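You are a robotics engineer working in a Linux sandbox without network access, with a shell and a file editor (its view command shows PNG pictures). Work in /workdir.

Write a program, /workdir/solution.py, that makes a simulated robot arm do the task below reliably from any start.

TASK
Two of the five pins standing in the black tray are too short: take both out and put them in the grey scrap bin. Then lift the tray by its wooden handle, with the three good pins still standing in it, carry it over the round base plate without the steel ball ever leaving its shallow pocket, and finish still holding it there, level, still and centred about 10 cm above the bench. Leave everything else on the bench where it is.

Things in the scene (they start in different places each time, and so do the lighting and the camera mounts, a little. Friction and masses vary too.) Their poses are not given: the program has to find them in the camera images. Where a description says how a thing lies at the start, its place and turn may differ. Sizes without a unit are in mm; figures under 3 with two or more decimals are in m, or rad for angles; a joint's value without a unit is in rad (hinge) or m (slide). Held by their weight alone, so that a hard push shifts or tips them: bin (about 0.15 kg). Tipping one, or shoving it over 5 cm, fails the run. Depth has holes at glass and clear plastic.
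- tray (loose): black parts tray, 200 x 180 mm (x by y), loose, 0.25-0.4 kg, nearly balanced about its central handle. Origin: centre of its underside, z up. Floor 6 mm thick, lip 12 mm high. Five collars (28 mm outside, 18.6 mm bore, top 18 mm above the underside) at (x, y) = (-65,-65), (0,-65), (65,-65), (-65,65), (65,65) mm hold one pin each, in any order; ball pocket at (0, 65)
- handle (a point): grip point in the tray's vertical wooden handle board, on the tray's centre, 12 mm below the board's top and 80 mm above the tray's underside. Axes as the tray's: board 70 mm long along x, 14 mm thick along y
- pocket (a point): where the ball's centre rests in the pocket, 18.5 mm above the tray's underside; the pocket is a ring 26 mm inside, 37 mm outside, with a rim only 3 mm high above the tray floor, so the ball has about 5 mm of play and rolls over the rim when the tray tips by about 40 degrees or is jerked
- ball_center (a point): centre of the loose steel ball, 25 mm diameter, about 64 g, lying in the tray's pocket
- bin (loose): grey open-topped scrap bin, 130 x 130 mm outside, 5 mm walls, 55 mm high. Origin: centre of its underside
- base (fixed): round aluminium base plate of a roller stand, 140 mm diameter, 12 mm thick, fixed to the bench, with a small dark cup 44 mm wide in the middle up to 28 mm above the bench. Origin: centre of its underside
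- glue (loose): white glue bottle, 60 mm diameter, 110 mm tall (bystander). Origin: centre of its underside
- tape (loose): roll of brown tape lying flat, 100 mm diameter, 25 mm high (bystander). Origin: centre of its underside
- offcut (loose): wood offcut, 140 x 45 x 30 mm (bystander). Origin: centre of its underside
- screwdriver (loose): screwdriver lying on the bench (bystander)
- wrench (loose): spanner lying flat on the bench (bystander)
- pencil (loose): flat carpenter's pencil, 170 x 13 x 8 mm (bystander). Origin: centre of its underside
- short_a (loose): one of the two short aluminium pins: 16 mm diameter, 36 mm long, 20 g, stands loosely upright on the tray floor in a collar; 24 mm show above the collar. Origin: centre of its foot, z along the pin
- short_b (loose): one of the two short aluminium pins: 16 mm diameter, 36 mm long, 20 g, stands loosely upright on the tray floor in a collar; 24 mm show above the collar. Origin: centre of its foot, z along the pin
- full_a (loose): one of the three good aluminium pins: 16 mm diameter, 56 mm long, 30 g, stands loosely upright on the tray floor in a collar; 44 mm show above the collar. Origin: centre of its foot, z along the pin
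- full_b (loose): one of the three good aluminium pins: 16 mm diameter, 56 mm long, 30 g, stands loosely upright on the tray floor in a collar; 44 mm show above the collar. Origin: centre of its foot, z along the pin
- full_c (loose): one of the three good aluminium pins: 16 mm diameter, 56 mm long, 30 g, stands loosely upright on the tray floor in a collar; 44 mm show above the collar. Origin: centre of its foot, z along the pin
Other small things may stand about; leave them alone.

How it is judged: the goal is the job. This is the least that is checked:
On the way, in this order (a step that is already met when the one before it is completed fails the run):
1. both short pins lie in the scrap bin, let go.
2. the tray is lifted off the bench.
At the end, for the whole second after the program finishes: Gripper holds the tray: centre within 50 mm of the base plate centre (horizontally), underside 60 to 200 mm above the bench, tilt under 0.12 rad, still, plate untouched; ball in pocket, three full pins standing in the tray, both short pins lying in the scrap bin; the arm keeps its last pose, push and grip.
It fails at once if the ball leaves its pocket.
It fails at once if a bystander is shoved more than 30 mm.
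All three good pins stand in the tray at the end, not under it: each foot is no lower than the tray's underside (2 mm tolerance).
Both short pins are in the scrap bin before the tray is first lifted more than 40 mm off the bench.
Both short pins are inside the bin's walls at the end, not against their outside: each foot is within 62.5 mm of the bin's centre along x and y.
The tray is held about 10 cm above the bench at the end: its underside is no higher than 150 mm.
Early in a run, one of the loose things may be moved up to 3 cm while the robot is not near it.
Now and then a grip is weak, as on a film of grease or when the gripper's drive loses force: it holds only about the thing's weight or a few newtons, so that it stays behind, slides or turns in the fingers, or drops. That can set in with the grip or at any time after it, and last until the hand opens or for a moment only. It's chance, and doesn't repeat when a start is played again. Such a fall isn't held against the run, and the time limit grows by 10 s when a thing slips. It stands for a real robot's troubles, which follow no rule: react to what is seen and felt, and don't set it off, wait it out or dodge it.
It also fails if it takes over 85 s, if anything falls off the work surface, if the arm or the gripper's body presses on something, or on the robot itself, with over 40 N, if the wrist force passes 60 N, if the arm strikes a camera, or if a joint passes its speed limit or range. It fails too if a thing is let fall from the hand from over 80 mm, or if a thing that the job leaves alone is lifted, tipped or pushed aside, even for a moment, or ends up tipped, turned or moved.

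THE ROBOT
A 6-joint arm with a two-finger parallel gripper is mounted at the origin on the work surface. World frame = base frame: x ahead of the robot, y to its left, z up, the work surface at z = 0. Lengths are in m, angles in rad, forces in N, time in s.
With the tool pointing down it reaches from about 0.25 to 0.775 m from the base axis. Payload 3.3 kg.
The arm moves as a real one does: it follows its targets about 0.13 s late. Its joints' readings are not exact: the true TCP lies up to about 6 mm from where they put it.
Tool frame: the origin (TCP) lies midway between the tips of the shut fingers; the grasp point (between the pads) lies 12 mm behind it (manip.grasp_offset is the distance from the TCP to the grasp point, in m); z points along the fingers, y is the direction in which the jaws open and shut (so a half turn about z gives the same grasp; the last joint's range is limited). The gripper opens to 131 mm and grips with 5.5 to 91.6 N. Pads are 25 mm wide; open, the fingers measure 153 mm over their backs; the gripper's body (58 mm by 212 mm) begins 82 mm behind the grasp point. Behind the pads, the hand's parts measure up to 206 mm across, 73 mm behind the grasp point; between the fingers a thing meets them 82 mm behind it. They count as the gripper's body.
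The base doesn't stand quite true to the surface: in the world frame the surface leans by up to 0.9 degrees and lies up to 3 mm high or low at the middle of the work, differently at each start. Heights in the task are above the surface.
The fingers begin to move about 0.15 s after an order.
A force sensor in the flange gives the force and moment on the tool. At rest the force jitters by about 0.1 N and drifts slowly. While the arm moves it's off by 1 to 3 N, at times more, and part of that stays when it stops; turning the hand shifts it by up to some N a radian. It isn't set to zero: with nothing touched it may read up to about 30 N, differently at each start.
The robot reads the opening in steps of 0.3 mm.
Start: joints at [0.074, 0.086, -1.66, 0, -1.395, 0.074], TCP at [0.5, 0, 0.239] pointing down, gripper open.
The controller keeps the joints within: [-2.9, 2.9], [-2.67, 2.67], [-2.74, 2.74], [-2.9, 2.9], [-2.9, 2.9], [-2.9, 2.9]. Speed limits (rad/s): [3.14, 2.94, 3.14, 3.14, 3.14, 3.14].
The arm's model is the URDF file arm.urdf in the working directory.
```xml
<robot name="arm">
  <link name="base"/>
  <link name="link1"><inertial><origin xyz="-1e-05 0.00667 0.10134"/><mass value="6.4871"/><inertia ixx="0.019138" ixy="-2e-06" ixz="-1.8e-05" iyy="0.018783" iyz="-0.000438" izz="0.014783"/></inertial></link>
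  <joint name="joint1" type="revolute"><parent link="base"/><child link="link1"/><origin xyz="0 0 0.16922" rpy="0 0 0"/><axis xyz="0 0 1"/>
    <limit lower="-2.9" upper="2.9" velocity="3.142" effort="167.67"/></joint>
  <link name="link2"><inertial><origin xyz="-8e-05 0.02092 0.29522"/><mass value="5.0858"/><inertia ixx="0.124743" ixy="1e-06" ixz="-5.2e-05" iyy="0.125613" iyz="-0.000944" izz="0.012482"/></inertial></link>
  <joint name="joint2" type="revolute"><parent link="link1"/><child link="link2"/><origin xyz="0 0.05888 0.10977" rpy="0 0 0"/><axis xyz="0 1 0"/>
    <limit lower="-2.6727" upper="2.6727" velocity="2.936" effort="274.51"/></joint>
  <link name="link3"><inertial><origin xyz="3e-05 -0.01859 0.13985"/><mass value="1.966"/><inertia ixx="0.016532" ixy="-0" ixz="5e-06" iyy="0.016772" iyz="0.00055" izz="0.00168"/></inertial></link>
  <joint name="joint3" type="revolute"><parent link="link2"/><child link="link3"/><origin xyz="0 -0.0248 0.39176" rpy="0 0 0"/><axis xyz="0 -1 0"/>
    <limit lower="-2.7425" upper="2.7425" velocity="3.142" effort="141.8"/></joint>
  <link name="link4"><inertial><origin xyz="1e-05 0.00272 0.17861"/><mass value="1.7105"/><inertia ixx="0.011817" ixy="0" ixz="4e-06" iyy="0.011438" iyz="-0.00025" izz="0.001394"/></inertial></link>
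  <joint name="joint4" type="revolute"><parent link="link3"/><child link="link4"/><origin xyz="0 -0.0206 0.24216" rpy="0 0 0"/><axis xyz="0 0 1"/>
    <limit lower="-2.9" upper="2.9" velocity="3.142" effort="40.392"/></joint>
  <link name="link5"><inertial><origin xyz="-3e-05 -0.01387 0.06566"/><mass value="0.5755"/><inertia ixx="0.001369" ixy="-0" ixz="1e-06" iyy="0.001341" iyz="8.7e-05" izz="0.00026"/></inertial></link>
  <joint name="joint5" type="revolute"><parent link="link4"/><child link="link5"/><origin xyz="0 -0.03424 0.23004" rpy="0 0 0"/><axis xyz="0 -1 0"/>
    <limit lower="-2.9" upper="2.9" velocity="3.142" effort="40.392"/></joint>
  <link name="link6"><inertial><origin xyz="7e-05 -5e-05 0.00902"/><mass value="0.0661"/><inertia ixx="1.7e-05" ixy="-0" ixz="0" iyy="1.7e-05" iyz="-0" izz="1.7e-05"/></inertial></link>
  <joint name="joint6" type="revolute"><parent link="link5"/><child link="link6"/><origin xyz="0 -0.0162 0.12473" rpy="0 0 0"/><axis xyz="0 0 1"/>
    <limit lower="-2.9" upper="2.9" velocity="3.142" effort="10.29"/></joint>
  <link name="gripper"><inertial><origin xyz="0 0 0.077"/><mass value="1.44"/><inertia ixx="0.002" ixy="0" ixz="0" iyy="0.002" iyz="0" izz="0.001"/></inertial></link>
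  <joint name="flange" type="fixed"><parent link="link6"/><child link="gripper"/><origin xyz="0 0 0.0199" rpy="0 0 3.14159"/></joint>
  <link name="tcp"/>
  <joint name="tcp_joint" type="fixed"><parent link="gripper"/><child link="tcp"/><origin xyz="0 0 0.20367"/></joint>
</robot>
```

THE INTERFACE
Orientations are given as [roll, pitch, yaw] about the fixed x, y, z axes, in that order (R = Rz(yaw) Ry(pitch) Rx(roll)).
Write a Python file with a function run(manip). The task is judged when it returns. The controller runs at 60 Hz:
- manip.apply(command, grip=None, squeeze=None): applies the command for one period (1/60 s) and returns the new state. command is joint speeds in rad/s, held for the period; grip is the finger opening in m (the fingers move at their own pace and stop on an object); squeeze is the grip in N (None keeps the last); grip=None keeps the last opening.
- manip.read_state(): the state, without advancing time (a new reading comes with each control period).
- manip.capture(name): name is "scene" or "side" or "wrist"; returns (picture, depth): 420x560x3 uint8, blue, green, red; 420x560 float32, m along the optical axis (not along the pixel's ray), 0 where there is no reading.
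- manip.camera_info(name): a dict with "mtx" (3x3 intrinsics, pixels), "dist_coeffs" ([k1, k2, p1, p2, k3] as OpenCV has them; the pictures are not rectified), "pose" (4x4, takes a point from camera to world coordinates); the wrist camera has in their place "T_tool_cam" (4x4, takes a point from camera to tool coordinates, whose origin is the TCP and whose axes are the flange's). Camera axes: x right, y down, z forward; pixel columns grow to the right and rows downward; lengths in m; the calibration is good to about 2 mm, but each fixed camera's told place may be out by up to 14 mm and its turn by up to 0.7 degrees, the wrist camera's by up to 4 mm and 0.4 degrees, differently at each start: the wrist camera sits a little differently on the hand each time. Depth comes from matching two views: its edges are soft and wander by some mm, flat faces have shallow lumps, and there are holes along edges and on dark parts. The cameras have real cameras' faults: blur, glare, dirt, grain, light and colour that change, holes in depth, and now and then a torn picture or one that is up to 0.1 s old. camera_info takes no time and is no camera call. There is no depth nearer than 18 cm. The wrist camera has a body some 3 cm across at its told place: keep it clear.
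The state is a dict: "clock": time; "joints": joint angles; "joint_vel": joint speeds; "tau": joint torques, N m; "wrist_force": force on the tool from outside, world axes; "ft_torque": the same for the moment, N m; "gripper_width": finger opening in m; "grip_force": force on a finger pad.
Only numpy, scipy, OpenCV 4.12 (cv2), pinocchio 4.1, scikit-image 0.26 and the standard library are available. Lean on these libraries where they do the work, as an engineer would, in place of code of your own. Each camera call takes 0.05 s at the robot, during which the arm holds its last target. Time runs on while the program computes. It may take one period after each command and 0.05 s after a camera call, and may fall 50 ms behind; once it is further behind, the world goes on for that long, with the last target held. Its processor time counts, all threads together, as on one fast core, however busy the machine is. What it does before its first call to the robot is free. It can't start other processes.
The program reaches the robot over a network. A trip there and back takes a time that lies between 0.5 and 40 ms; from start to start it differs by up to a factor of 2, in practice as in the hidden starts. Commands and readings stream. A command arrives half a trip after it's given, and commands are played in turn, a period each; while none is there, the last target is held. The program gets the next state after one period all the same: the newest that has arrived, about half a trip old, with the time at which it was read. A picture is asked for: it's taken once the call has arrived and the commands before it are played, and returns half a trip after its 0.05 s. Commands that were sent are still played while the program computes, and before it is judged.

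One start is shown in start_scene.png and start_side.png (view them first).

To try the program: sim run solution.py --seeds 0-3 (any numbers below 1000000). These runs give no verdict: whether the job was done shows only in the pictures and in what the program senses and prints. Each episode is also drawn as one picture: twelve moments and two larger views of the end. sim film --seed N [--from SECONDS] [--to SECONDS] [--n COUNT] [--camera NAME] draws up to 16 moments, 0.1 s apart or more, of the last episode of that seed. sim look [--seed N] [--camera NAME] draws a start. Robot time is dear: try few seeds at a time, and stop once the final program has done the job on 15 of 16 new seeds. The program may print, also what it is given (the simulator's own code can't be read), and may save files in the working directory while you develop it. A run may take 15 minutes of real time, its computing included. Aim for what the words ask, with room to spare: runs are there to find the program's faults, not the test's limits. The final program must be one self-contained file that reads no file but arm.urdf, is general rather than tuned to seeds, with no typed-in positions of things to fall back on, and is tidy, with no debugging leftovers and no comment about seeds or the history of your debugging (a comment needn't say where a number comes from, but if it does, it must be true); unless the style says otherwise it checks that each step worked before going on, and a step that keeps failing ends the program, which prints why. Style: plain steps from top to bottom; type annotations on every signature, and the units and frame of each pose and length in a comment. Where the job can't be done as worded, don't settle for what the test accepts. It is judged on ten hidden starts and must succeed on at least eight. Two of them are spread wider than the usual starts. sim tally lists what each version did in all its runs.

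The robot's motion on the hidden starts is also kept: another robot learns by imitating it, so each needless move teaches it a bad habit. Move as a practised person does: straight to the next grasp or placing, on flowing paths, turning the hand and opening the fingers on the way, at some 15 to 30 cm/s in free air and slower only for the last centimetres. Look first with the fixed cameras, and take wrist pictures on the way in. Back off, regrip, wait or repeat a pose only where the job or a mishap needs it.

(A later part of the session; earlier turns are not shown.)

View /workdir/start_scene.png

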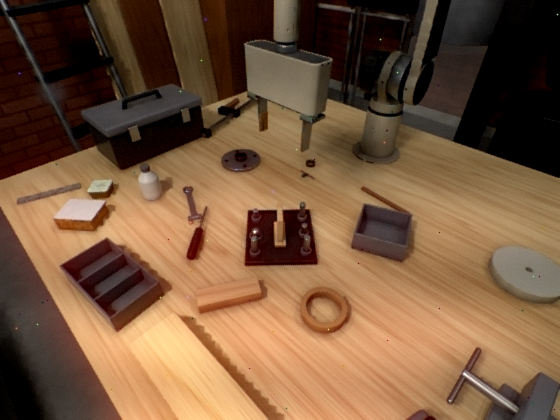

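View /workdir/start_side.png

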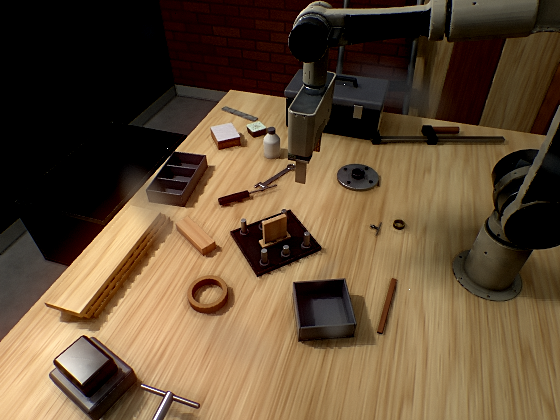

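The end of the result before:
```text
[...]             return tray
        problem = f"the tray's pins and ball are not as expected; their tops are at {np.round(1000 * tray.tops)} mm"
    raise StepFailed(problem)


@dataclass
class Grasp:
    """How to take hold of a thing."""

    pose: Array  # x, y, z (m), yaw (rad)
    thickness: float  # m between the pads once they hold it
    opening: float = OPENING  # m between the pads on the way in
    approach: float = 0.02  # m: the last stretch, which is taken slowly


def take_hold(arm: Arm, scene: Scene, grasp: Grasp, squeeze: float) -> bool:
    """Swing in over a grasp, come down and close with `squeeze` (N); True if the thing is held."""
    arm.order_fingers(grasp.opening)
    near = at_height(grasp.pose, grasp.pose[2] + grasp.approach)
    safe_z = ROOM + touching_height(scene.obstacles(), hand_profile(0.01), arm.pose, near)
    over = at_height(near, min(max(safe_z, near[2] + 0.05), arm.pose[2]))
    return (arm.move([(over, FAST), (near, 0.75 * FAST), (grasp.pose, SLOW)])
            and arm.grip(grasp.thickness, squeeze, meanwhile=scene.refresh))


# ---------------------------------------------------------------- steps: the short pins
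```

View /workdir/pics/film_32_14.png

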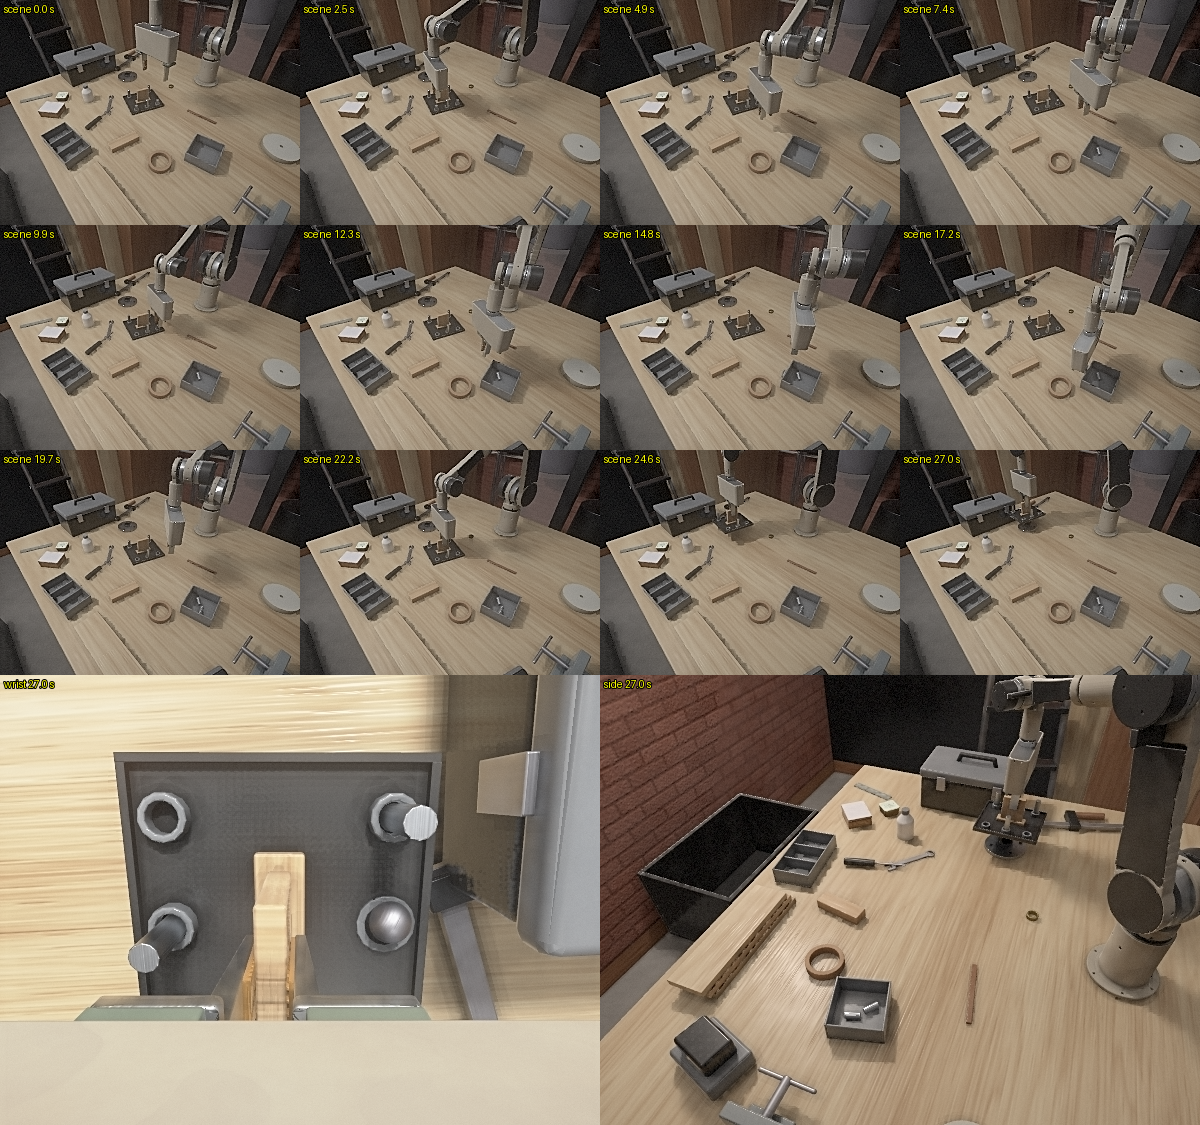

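```bash
cd /workdir; sim run solution.py --seeds 100-107
```

```text
seed 100: ran (23.45 s, 0.21 s of it while the program computed)
  peaks (forces smoothed over 0.04 s; joint_speed as a share of its limit): {'wrist_N': 4.96, 'joint_speed': 0.43}
  printed:
    Done: the short pins are in the bin and the tray is held over the plate.
seed 101: ran (19.31 s, 0.33 s of it while the program computed)
  peaks (forces smoothed over 0.04 s; joint_speed as a share of its limit): {'wrist_N': 5.1, 'joint_speed': 0.24}
  printed:
    Done: the short pins are in the bin and the tray is held over the plate.
seed 102: ran (19.28 s, 0.39 s of it while the program computed)
  peaks (forces smoothed over 0.04 s; joint_speed as a share of its limit): {'wrist_N': 5.69, 'joint_speed': 0.48}
  printed:
    Done: the short pins are in the bin and the tray is held over the plate.
seed 103: ran (22.6 s, 0.39 s of it while the program computed)
  peaks (forces smoothed over 0.04 s; joint_speed as a share of its limit): {'wrist_N': 5.98, 'joint_speed': 0.4}
  printed:
    Done: the short pins are in the bin and the tray is held over the plate.
seed 104: ran (21.12 s, 0.21 s of it while the program computed)
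  peaks (forces smoothed over 0.04 s; joint_speed as a share of its limit): {'wrist_N': 6.04, 'joint_speed': 0.46}
  printed:
    Done: the short pins are in the bin and the tray is held over the plate.
seed 105: ran (19.99 s, 0.27 s of it while the program computed)
  peaks (forces smoothed over 0.04 s; joint_speed as a share of its limit): {'wrist_N': 6.04, 'joint_speed': 0.43}
  printed:
    Done: the short pins are in the bin and the tray is held over the plate.
seed 106: ran (22.37 s, 0.29 s of it while the program computed)
  peaks (forces smoothed over 0.04 s; joint_speed as a share of its limit): {'wrist_N': 5.4, 'joint_speed': 0.31}
  printed:
    Done: the short pins are in the bin and the tray is held over the plate.
seed 107: ran (20.8 s, 0.28 s of it while the program computed)
  peaks (forces smoothed over 0.04 s; joint_speed as a share of its limit): {'wrist_N': 5.4, 'joint_speed': 0.48}
  printed:
    Done: the short pins are in the bin and the tray is held over the plate.
seed 100 drawn, picture: /workdir/pics/film_41_100.png
seed 101 drawn, picture: /workdir/pics/film_41_101.png
seed 102 drawn, picture: /workdir/pics/film_41_102.png
seed 103 drawn, picture: /workdir/pics/film_41_103.png
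seed 104 drawn, picture: /workdir/pics/film_41_104.png
seed 105 drawn, picture: /workdir/pics/film_41_105.png
seed 106 drawn, picture: /workdir/pics/film_41_106.png
seed 107 drawn, picture: /workdir/pics/film_41_107.png
8 run
```

```bash
cd /workdir; cat > ends.py <<'E'
import cv2,sys,numpy as np
o=[]
for f in sys.argv[2:]:
    im=cv2.imread(f); a=np.vstack([im[:225,:300],im[450:675,900:1200]]); o.append(cv2.resize(np.hstack([a,im[675:1125]]),None,fx=.66,fy=.66,interpolation=cv2.INTER_AREA))
cv2.imwrite(sys.argv[1],np.vstack([np.hstack(o[i:i+2]) for i in range(0,len(o),2)]))
E
python3 ends.py v.png pics/film_41_10*.png; sim run solution.py --seeds 108-115
```

View /workdir/v.png

```text
seed 108: ran (19.61 s, 0.29 s of it while the program computed)
  peaks (forces smoothed over 0.04 s; joint_speed as a share of its limit): {'wrist_N': 5.26, 'joint_speed': 0.24}
  printed:
    Done: the short pins are in the bin and the tray is held over the plate.
seed 109: ran (22.22 s, 0.28 s of it while the program computed)
  peaks (forces smoothed over 0.04 s; joint_speed as a share of its limit): {'wrist_N': 5.11, 'joint_speed': 0.51}
  printed:
    Done: the short pins are in the bin and the tray is held over the plate.
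seed 110: ran (24.22 s, 0.33 s of it while the program computed)
  peaks (forces smoothed over 0.04 s; joint_speed as a share of its limit): {'wrist_N': 5.71, 'joint_speed': 0.21}
  printed:
    The tray is not held well; gripping it again.
    Done: the short pins are in the bin and the tray is held over the plate.
seed 111: ran (25.36 s, 0.36 s of it while the program computed)
  peaks (forces smoothed over 0.04 s; joint_speed as a share of its limit): {'wrist_N': 5.0, 'joint_speed': 0.45}
  printed:
    The pin is not in the hand; looking for it.
    Done: the short pins are in the bin and the tray is held over the plate.
seed 112: ran (22.13 s, 0.26 s of it while the program computed)
  peaks (forces smoothed over 0.04 s; joint_speed as a share of its limit): {'wrist_N': 5.92, 'joint_speed': 0.4}
  printed:
    Done: the short pins are in the bin and the tray is held over the plate.
seed 113: ran (20.97 s, 0.28 s of it while the program computed)
  peaks (forces smoothed over 0.04 s; joint_speed as a share of its limit): {'wrist_N': 4.94, 'joint_speed': 0.55}
  printed:
    Done: the short pins are in the bin and the tray is held over the plate.
seed 114: ran (21.31 s, 0.21 s of it while the program computed)
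  peaks (forces smoothed over 0.04 s; joint_speed as a share of its limit): {'wrist_N': 5.18, 'joint_speed': 0.45}
  printed:
    Done: the short pins are in the bin and the tray is held over the plate.
seed 115: ran (20.21 s, 0.28 s of it while the program computed)
  peaks (forces smoothed over 0.04 s; joint_speed as a share of its limit): {'wrist_N': 4.9, 'joint_speed': 0.29}
  printed:
    Done: the short pins are in the bin and the tray is held over the plate.
seed 108 drawn, picture: /workdir/pics/film_49_108.png
seed 109 drawn, picture: /workdir/pics/film_49_109.png
seed 110 drawn, picture: /workdir/pics/film_49_110.png
seed 111 drawn, picture: /workdir/pics/film_49_111.png
seed 112 drawn, picture: /workdir/pics/film_49_112.png
seed 113 drawn, picture: /workdir/pics/film_49_113.png
seed 114 drawn, picture: /workdir/pics/film_49_114.png
seed 115 drawn, picture: /workdir/pics/film_49_115.png
8 run
```

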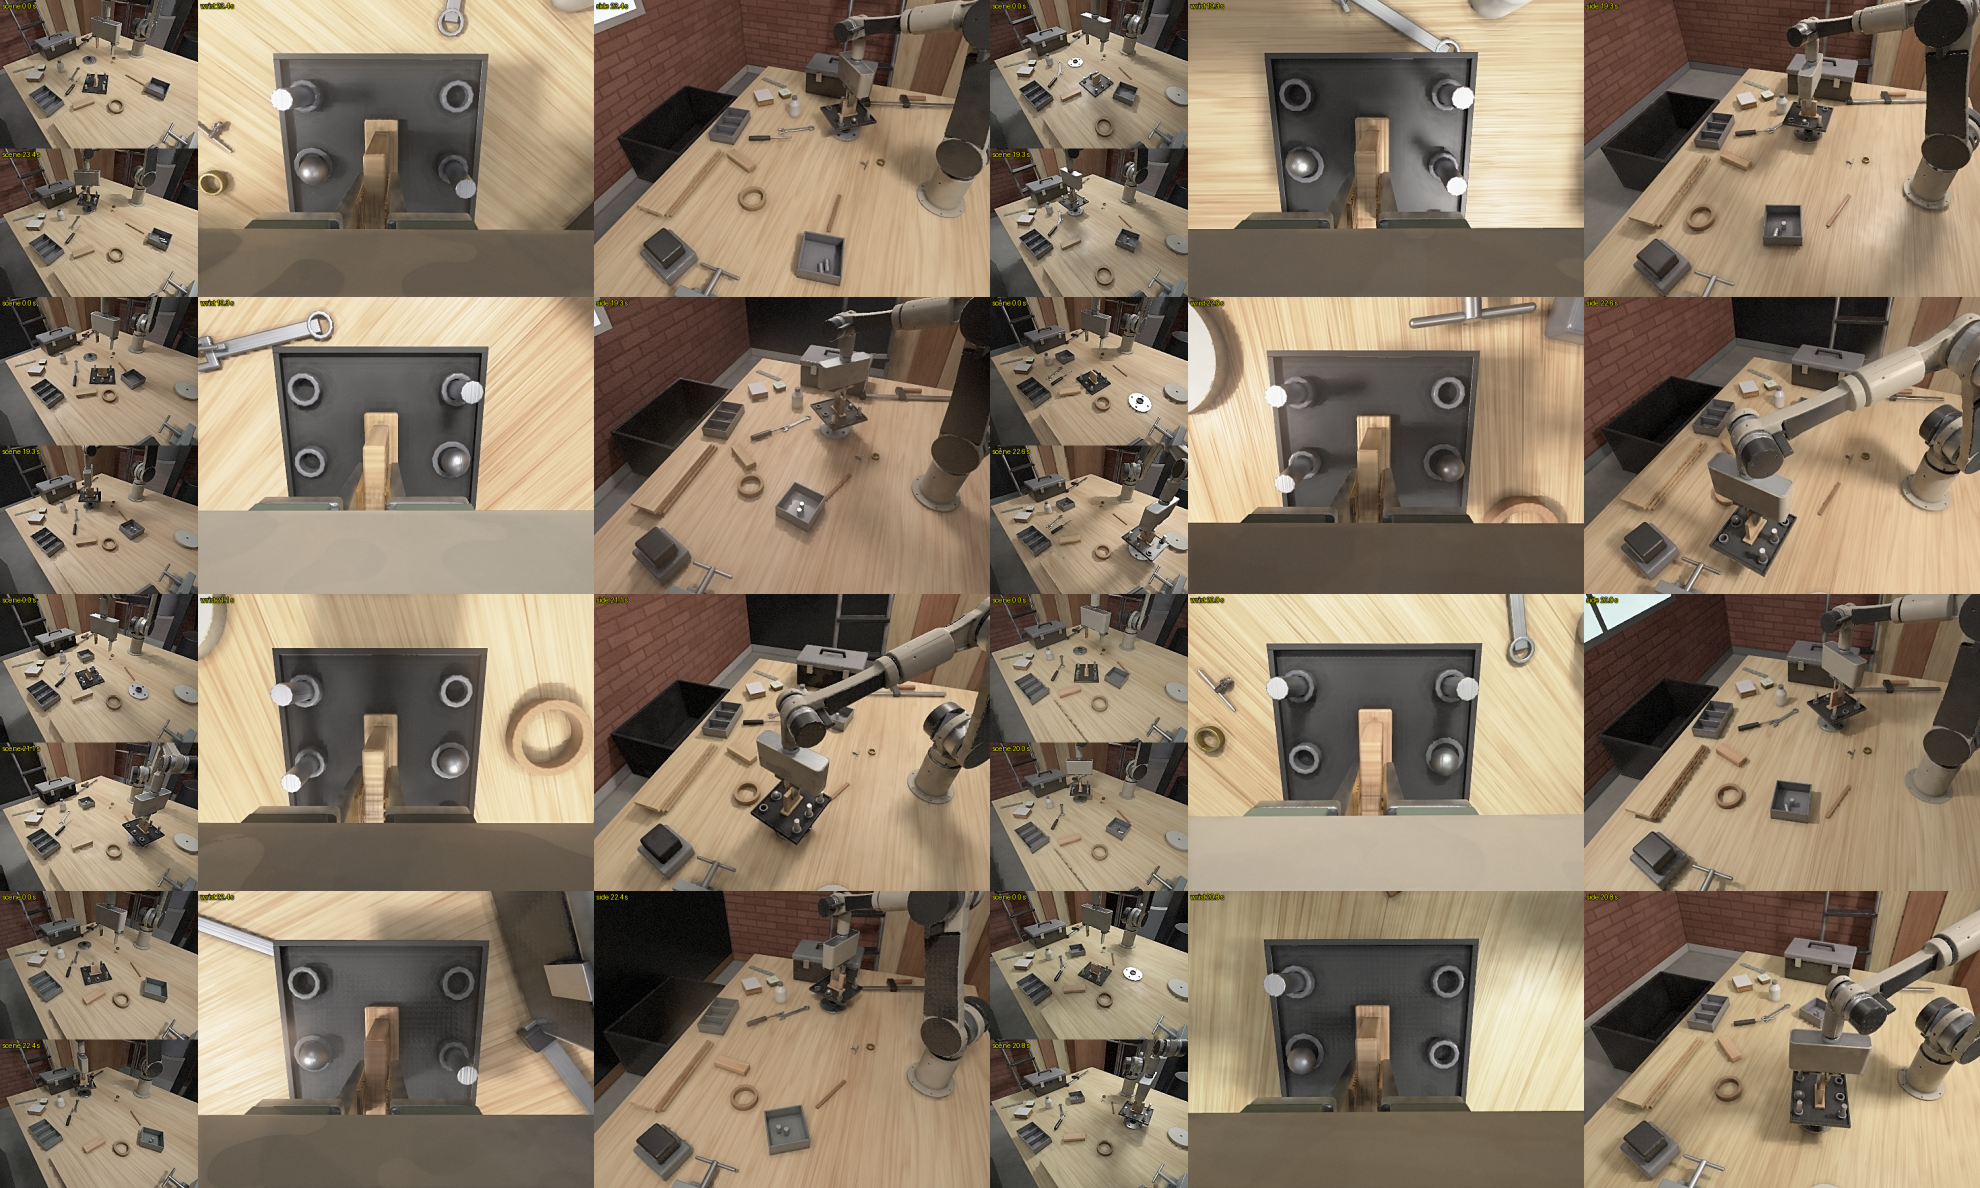

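```bash
cd /workdir; python3 ends.py v.png pics/film_49_1*.png; sim film --seed 110 --from 14 --to 21.5 --n 16 --camera side; sim film --seed 111 --from 2 --to 17 --n 16 --camera wrist; sim tally | tail -40
```

View /workdir/v.png

```text
picture: /workdir/pics/part_2_110.png
picture: /workdir/pics/part_3_111.png
versions 1-2: 10 runs
version 3, dev.py: 6 runs, on seeds 2-7; peak wrist force 6 N, highest fall 28 mm, largest shift of a thing to be left alone 0 mm
version 4, dev.py: 2 runs, on seeds 8-9; peak wrist force 6 N, highest fall 26 mm, largest shift of a thing to be left alone 0 mm
version 5, dev.py: 2 runs, on seeds 10-11; peak wrist force 6 N, highest fall 42 mm, largest shift of a thing to be left alone 0 mm
version 6, dev.py: 2 runs, on seeds 12-13; peak wrist force 6 N, highest fall 93 mm, largest shift of a thing to be left alone 0 mm
version 7, dev.py: 2 runs, on seeds 14-15; peak wrist force 8 N, highest fall 72 mm, largest shift of a thing to be left alone 0 mm
version 8, dev.py: 2 runs, on seeds 13-14; peak wrist force 77 N, highest fall 92 mm, largest shift of a thing to be left alone 8 mm
version 9, dev.py: 2 runs, on seeds 16-17; peak wrist force 6 N, highest fall 61 mm, largest shift of a thing to be left alone 0 mm
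version 10, dev.py: 2 runs, on seeds 13-14; peak wrist force 6 N, highest fall 96 mm, largest shift of a thing to be left alone 0 mm
version 11, dev.py: 1 runs, on seeds 13; peak wrist force 6 N, highest fall 84 mm, largest shift of a thing to be left alone 0 mm
version 12, dev.py: 1 runs, on seeds 14; peak wrist force 6 N, highest fall 44 mm, largest shift of a thing to be left alone 0 mm
version 13, dev.py: 1 runs, on seeds 18; peak wrist force 6 N, highest fall 19 mm, largest shift of a thing to be left alone 0 mm
version 14, solution.py as it stands: 16 runs, on seeds 100-115; peak wrist force 6 N, highest fall 28 mm, largest shift of a thing to be left alone 0 mm
```

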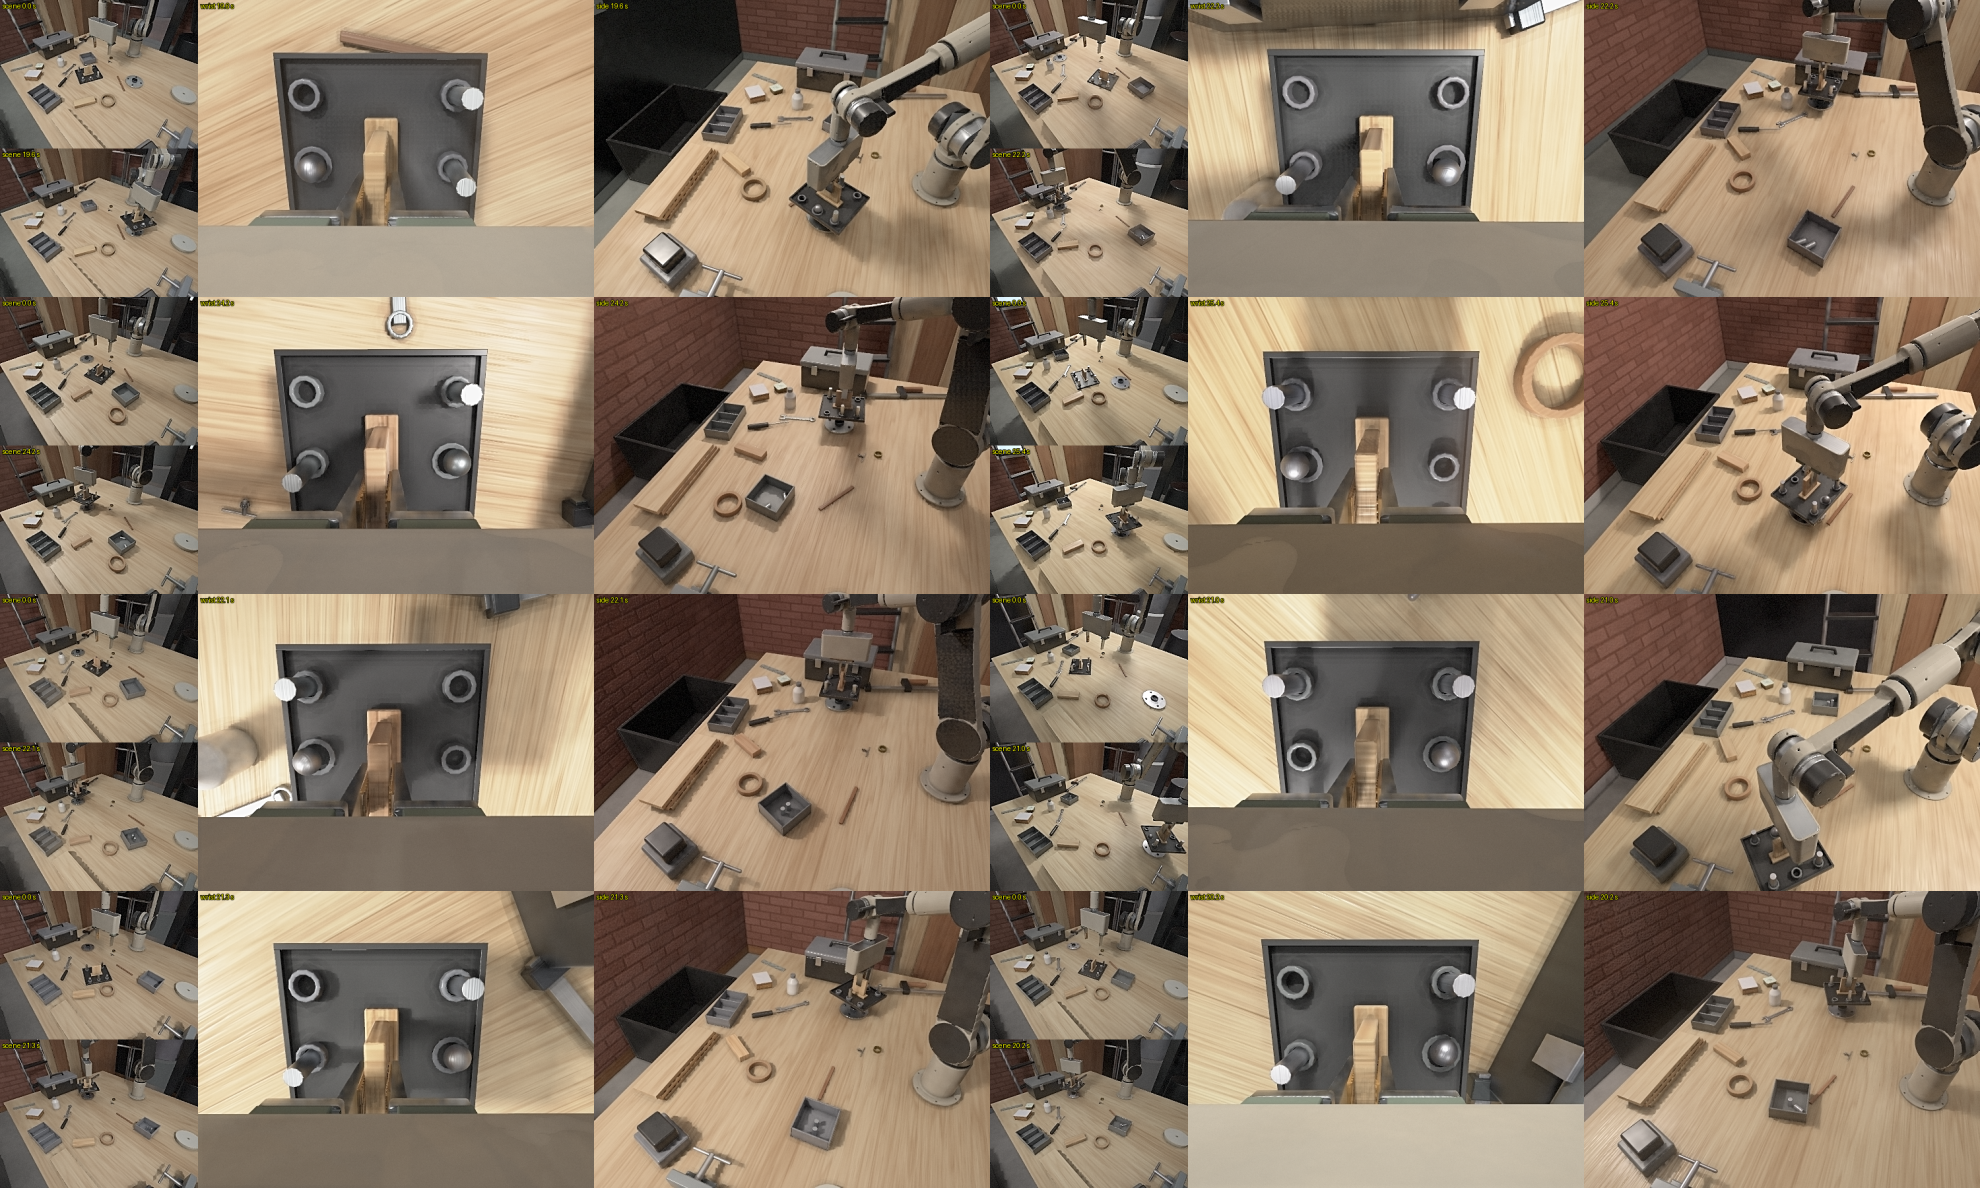

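View /workdir/pics/part_2_110.png

View /workdir/pics/part_3_111.png

```bash
cd /workdir; mkdir -p devtools; for f in *.py *.txt inj.sh v*.png; do [ "$f" != solution.py ] && mv "$f" devtools/; done; mv data rec devtools/; rm -rf __pycache__; ls; grep -n -i -E "seed|debug|print\(|open\(" solution.py; python3 - <<'E'
import ast
t=ast.parse(open('/workdir/solution.py').read())
print([f.name for f in ast.walk(t) if isinstance(f,ast.FunctionDef) and (f.returns is None or any(a.annotation is None and a.arg!='self' for a in f.args.args))])
E
sim tally | tail -1
```

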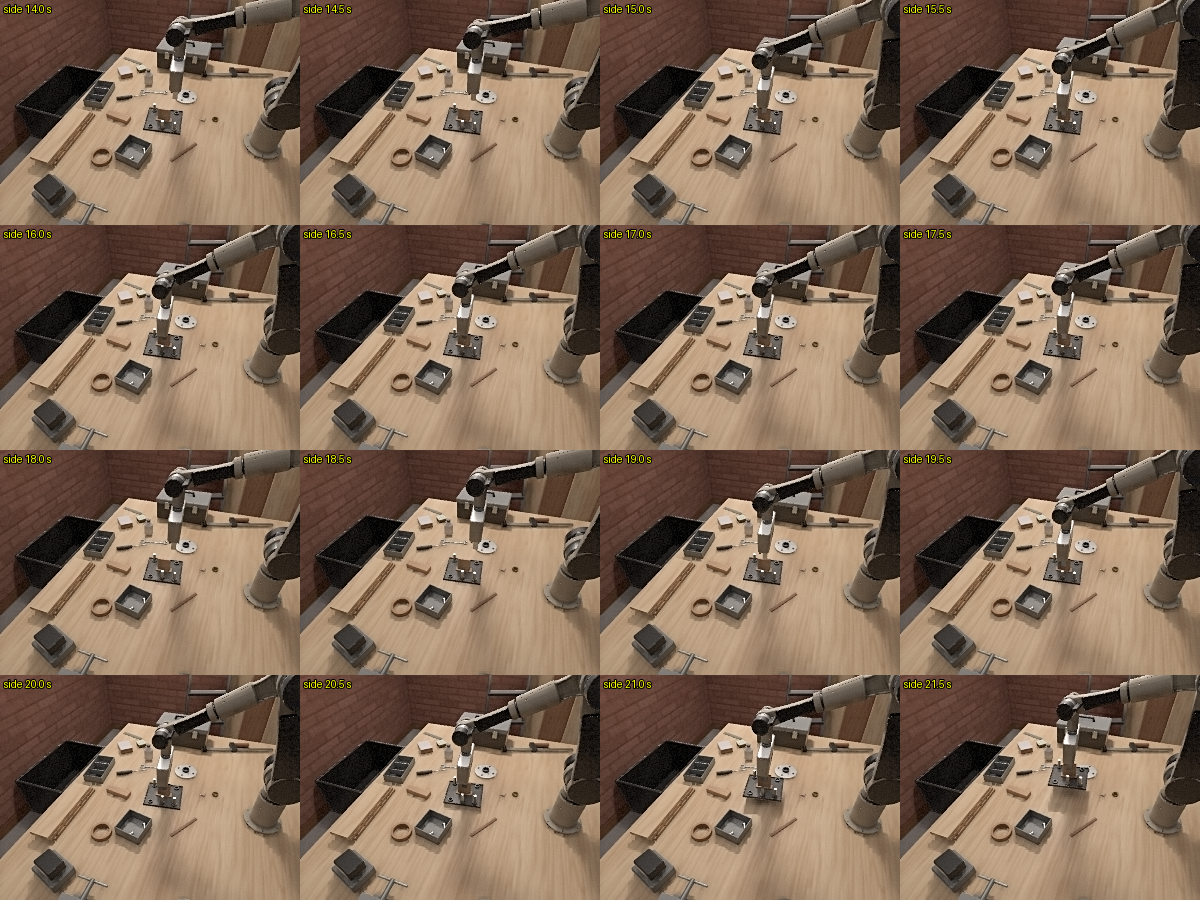

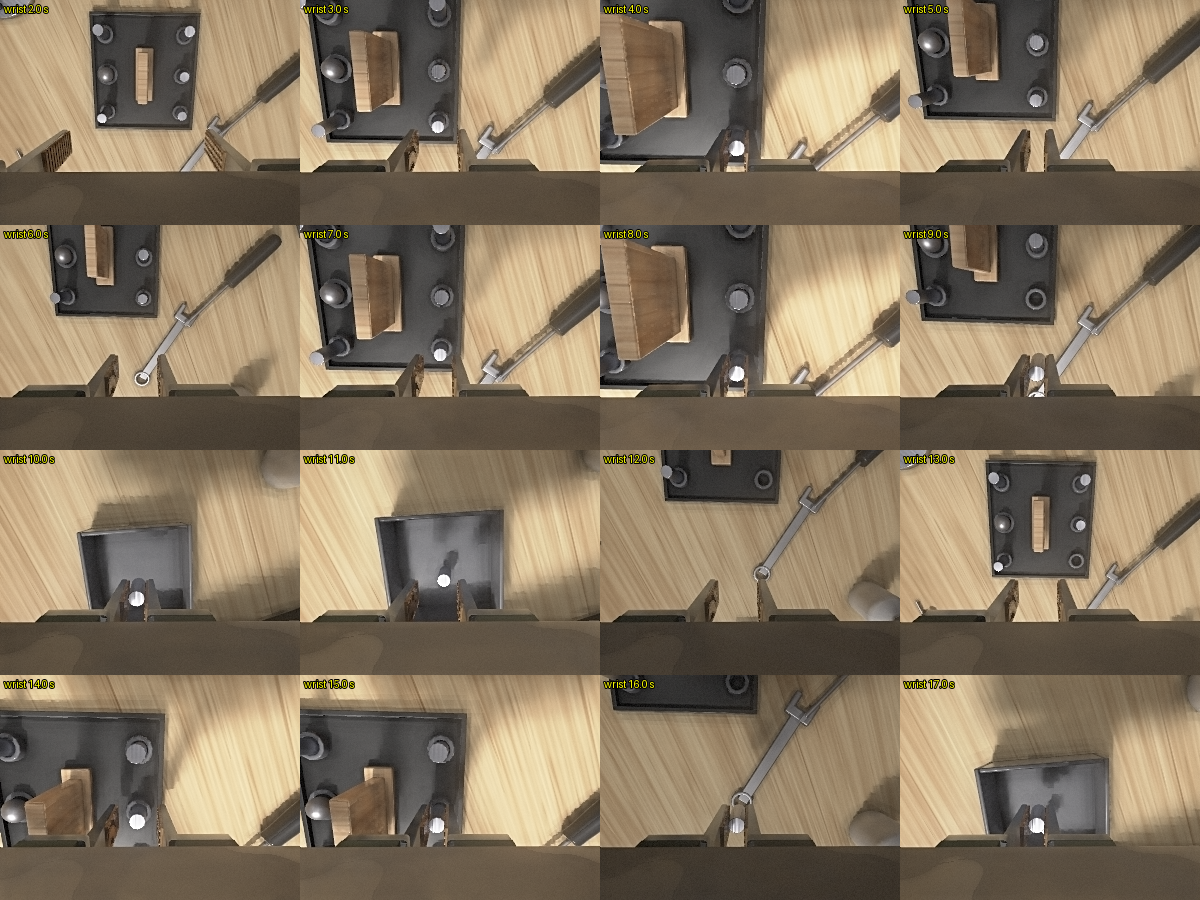

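```text
arm.urdf
devtools
pics
solution.py
start_scene.png
start_side.png
210:            print("The grip is weak; closing again.")
776:        print("The pin is not in the hand; looking for it.")
899:        print("The tray is not held well; gripping it again.")
926:        print("Done: the short pins are in the bin and the tray is held over the plate.")
928:        print(f"Stopped: {failure}.")
[]
version 14, solution.py as it stands: 16 runs, on seeds 100-115; peak wrist force 6 N, highest fall 28 mm, largest shift of a thing to be left alone 0 mm
```

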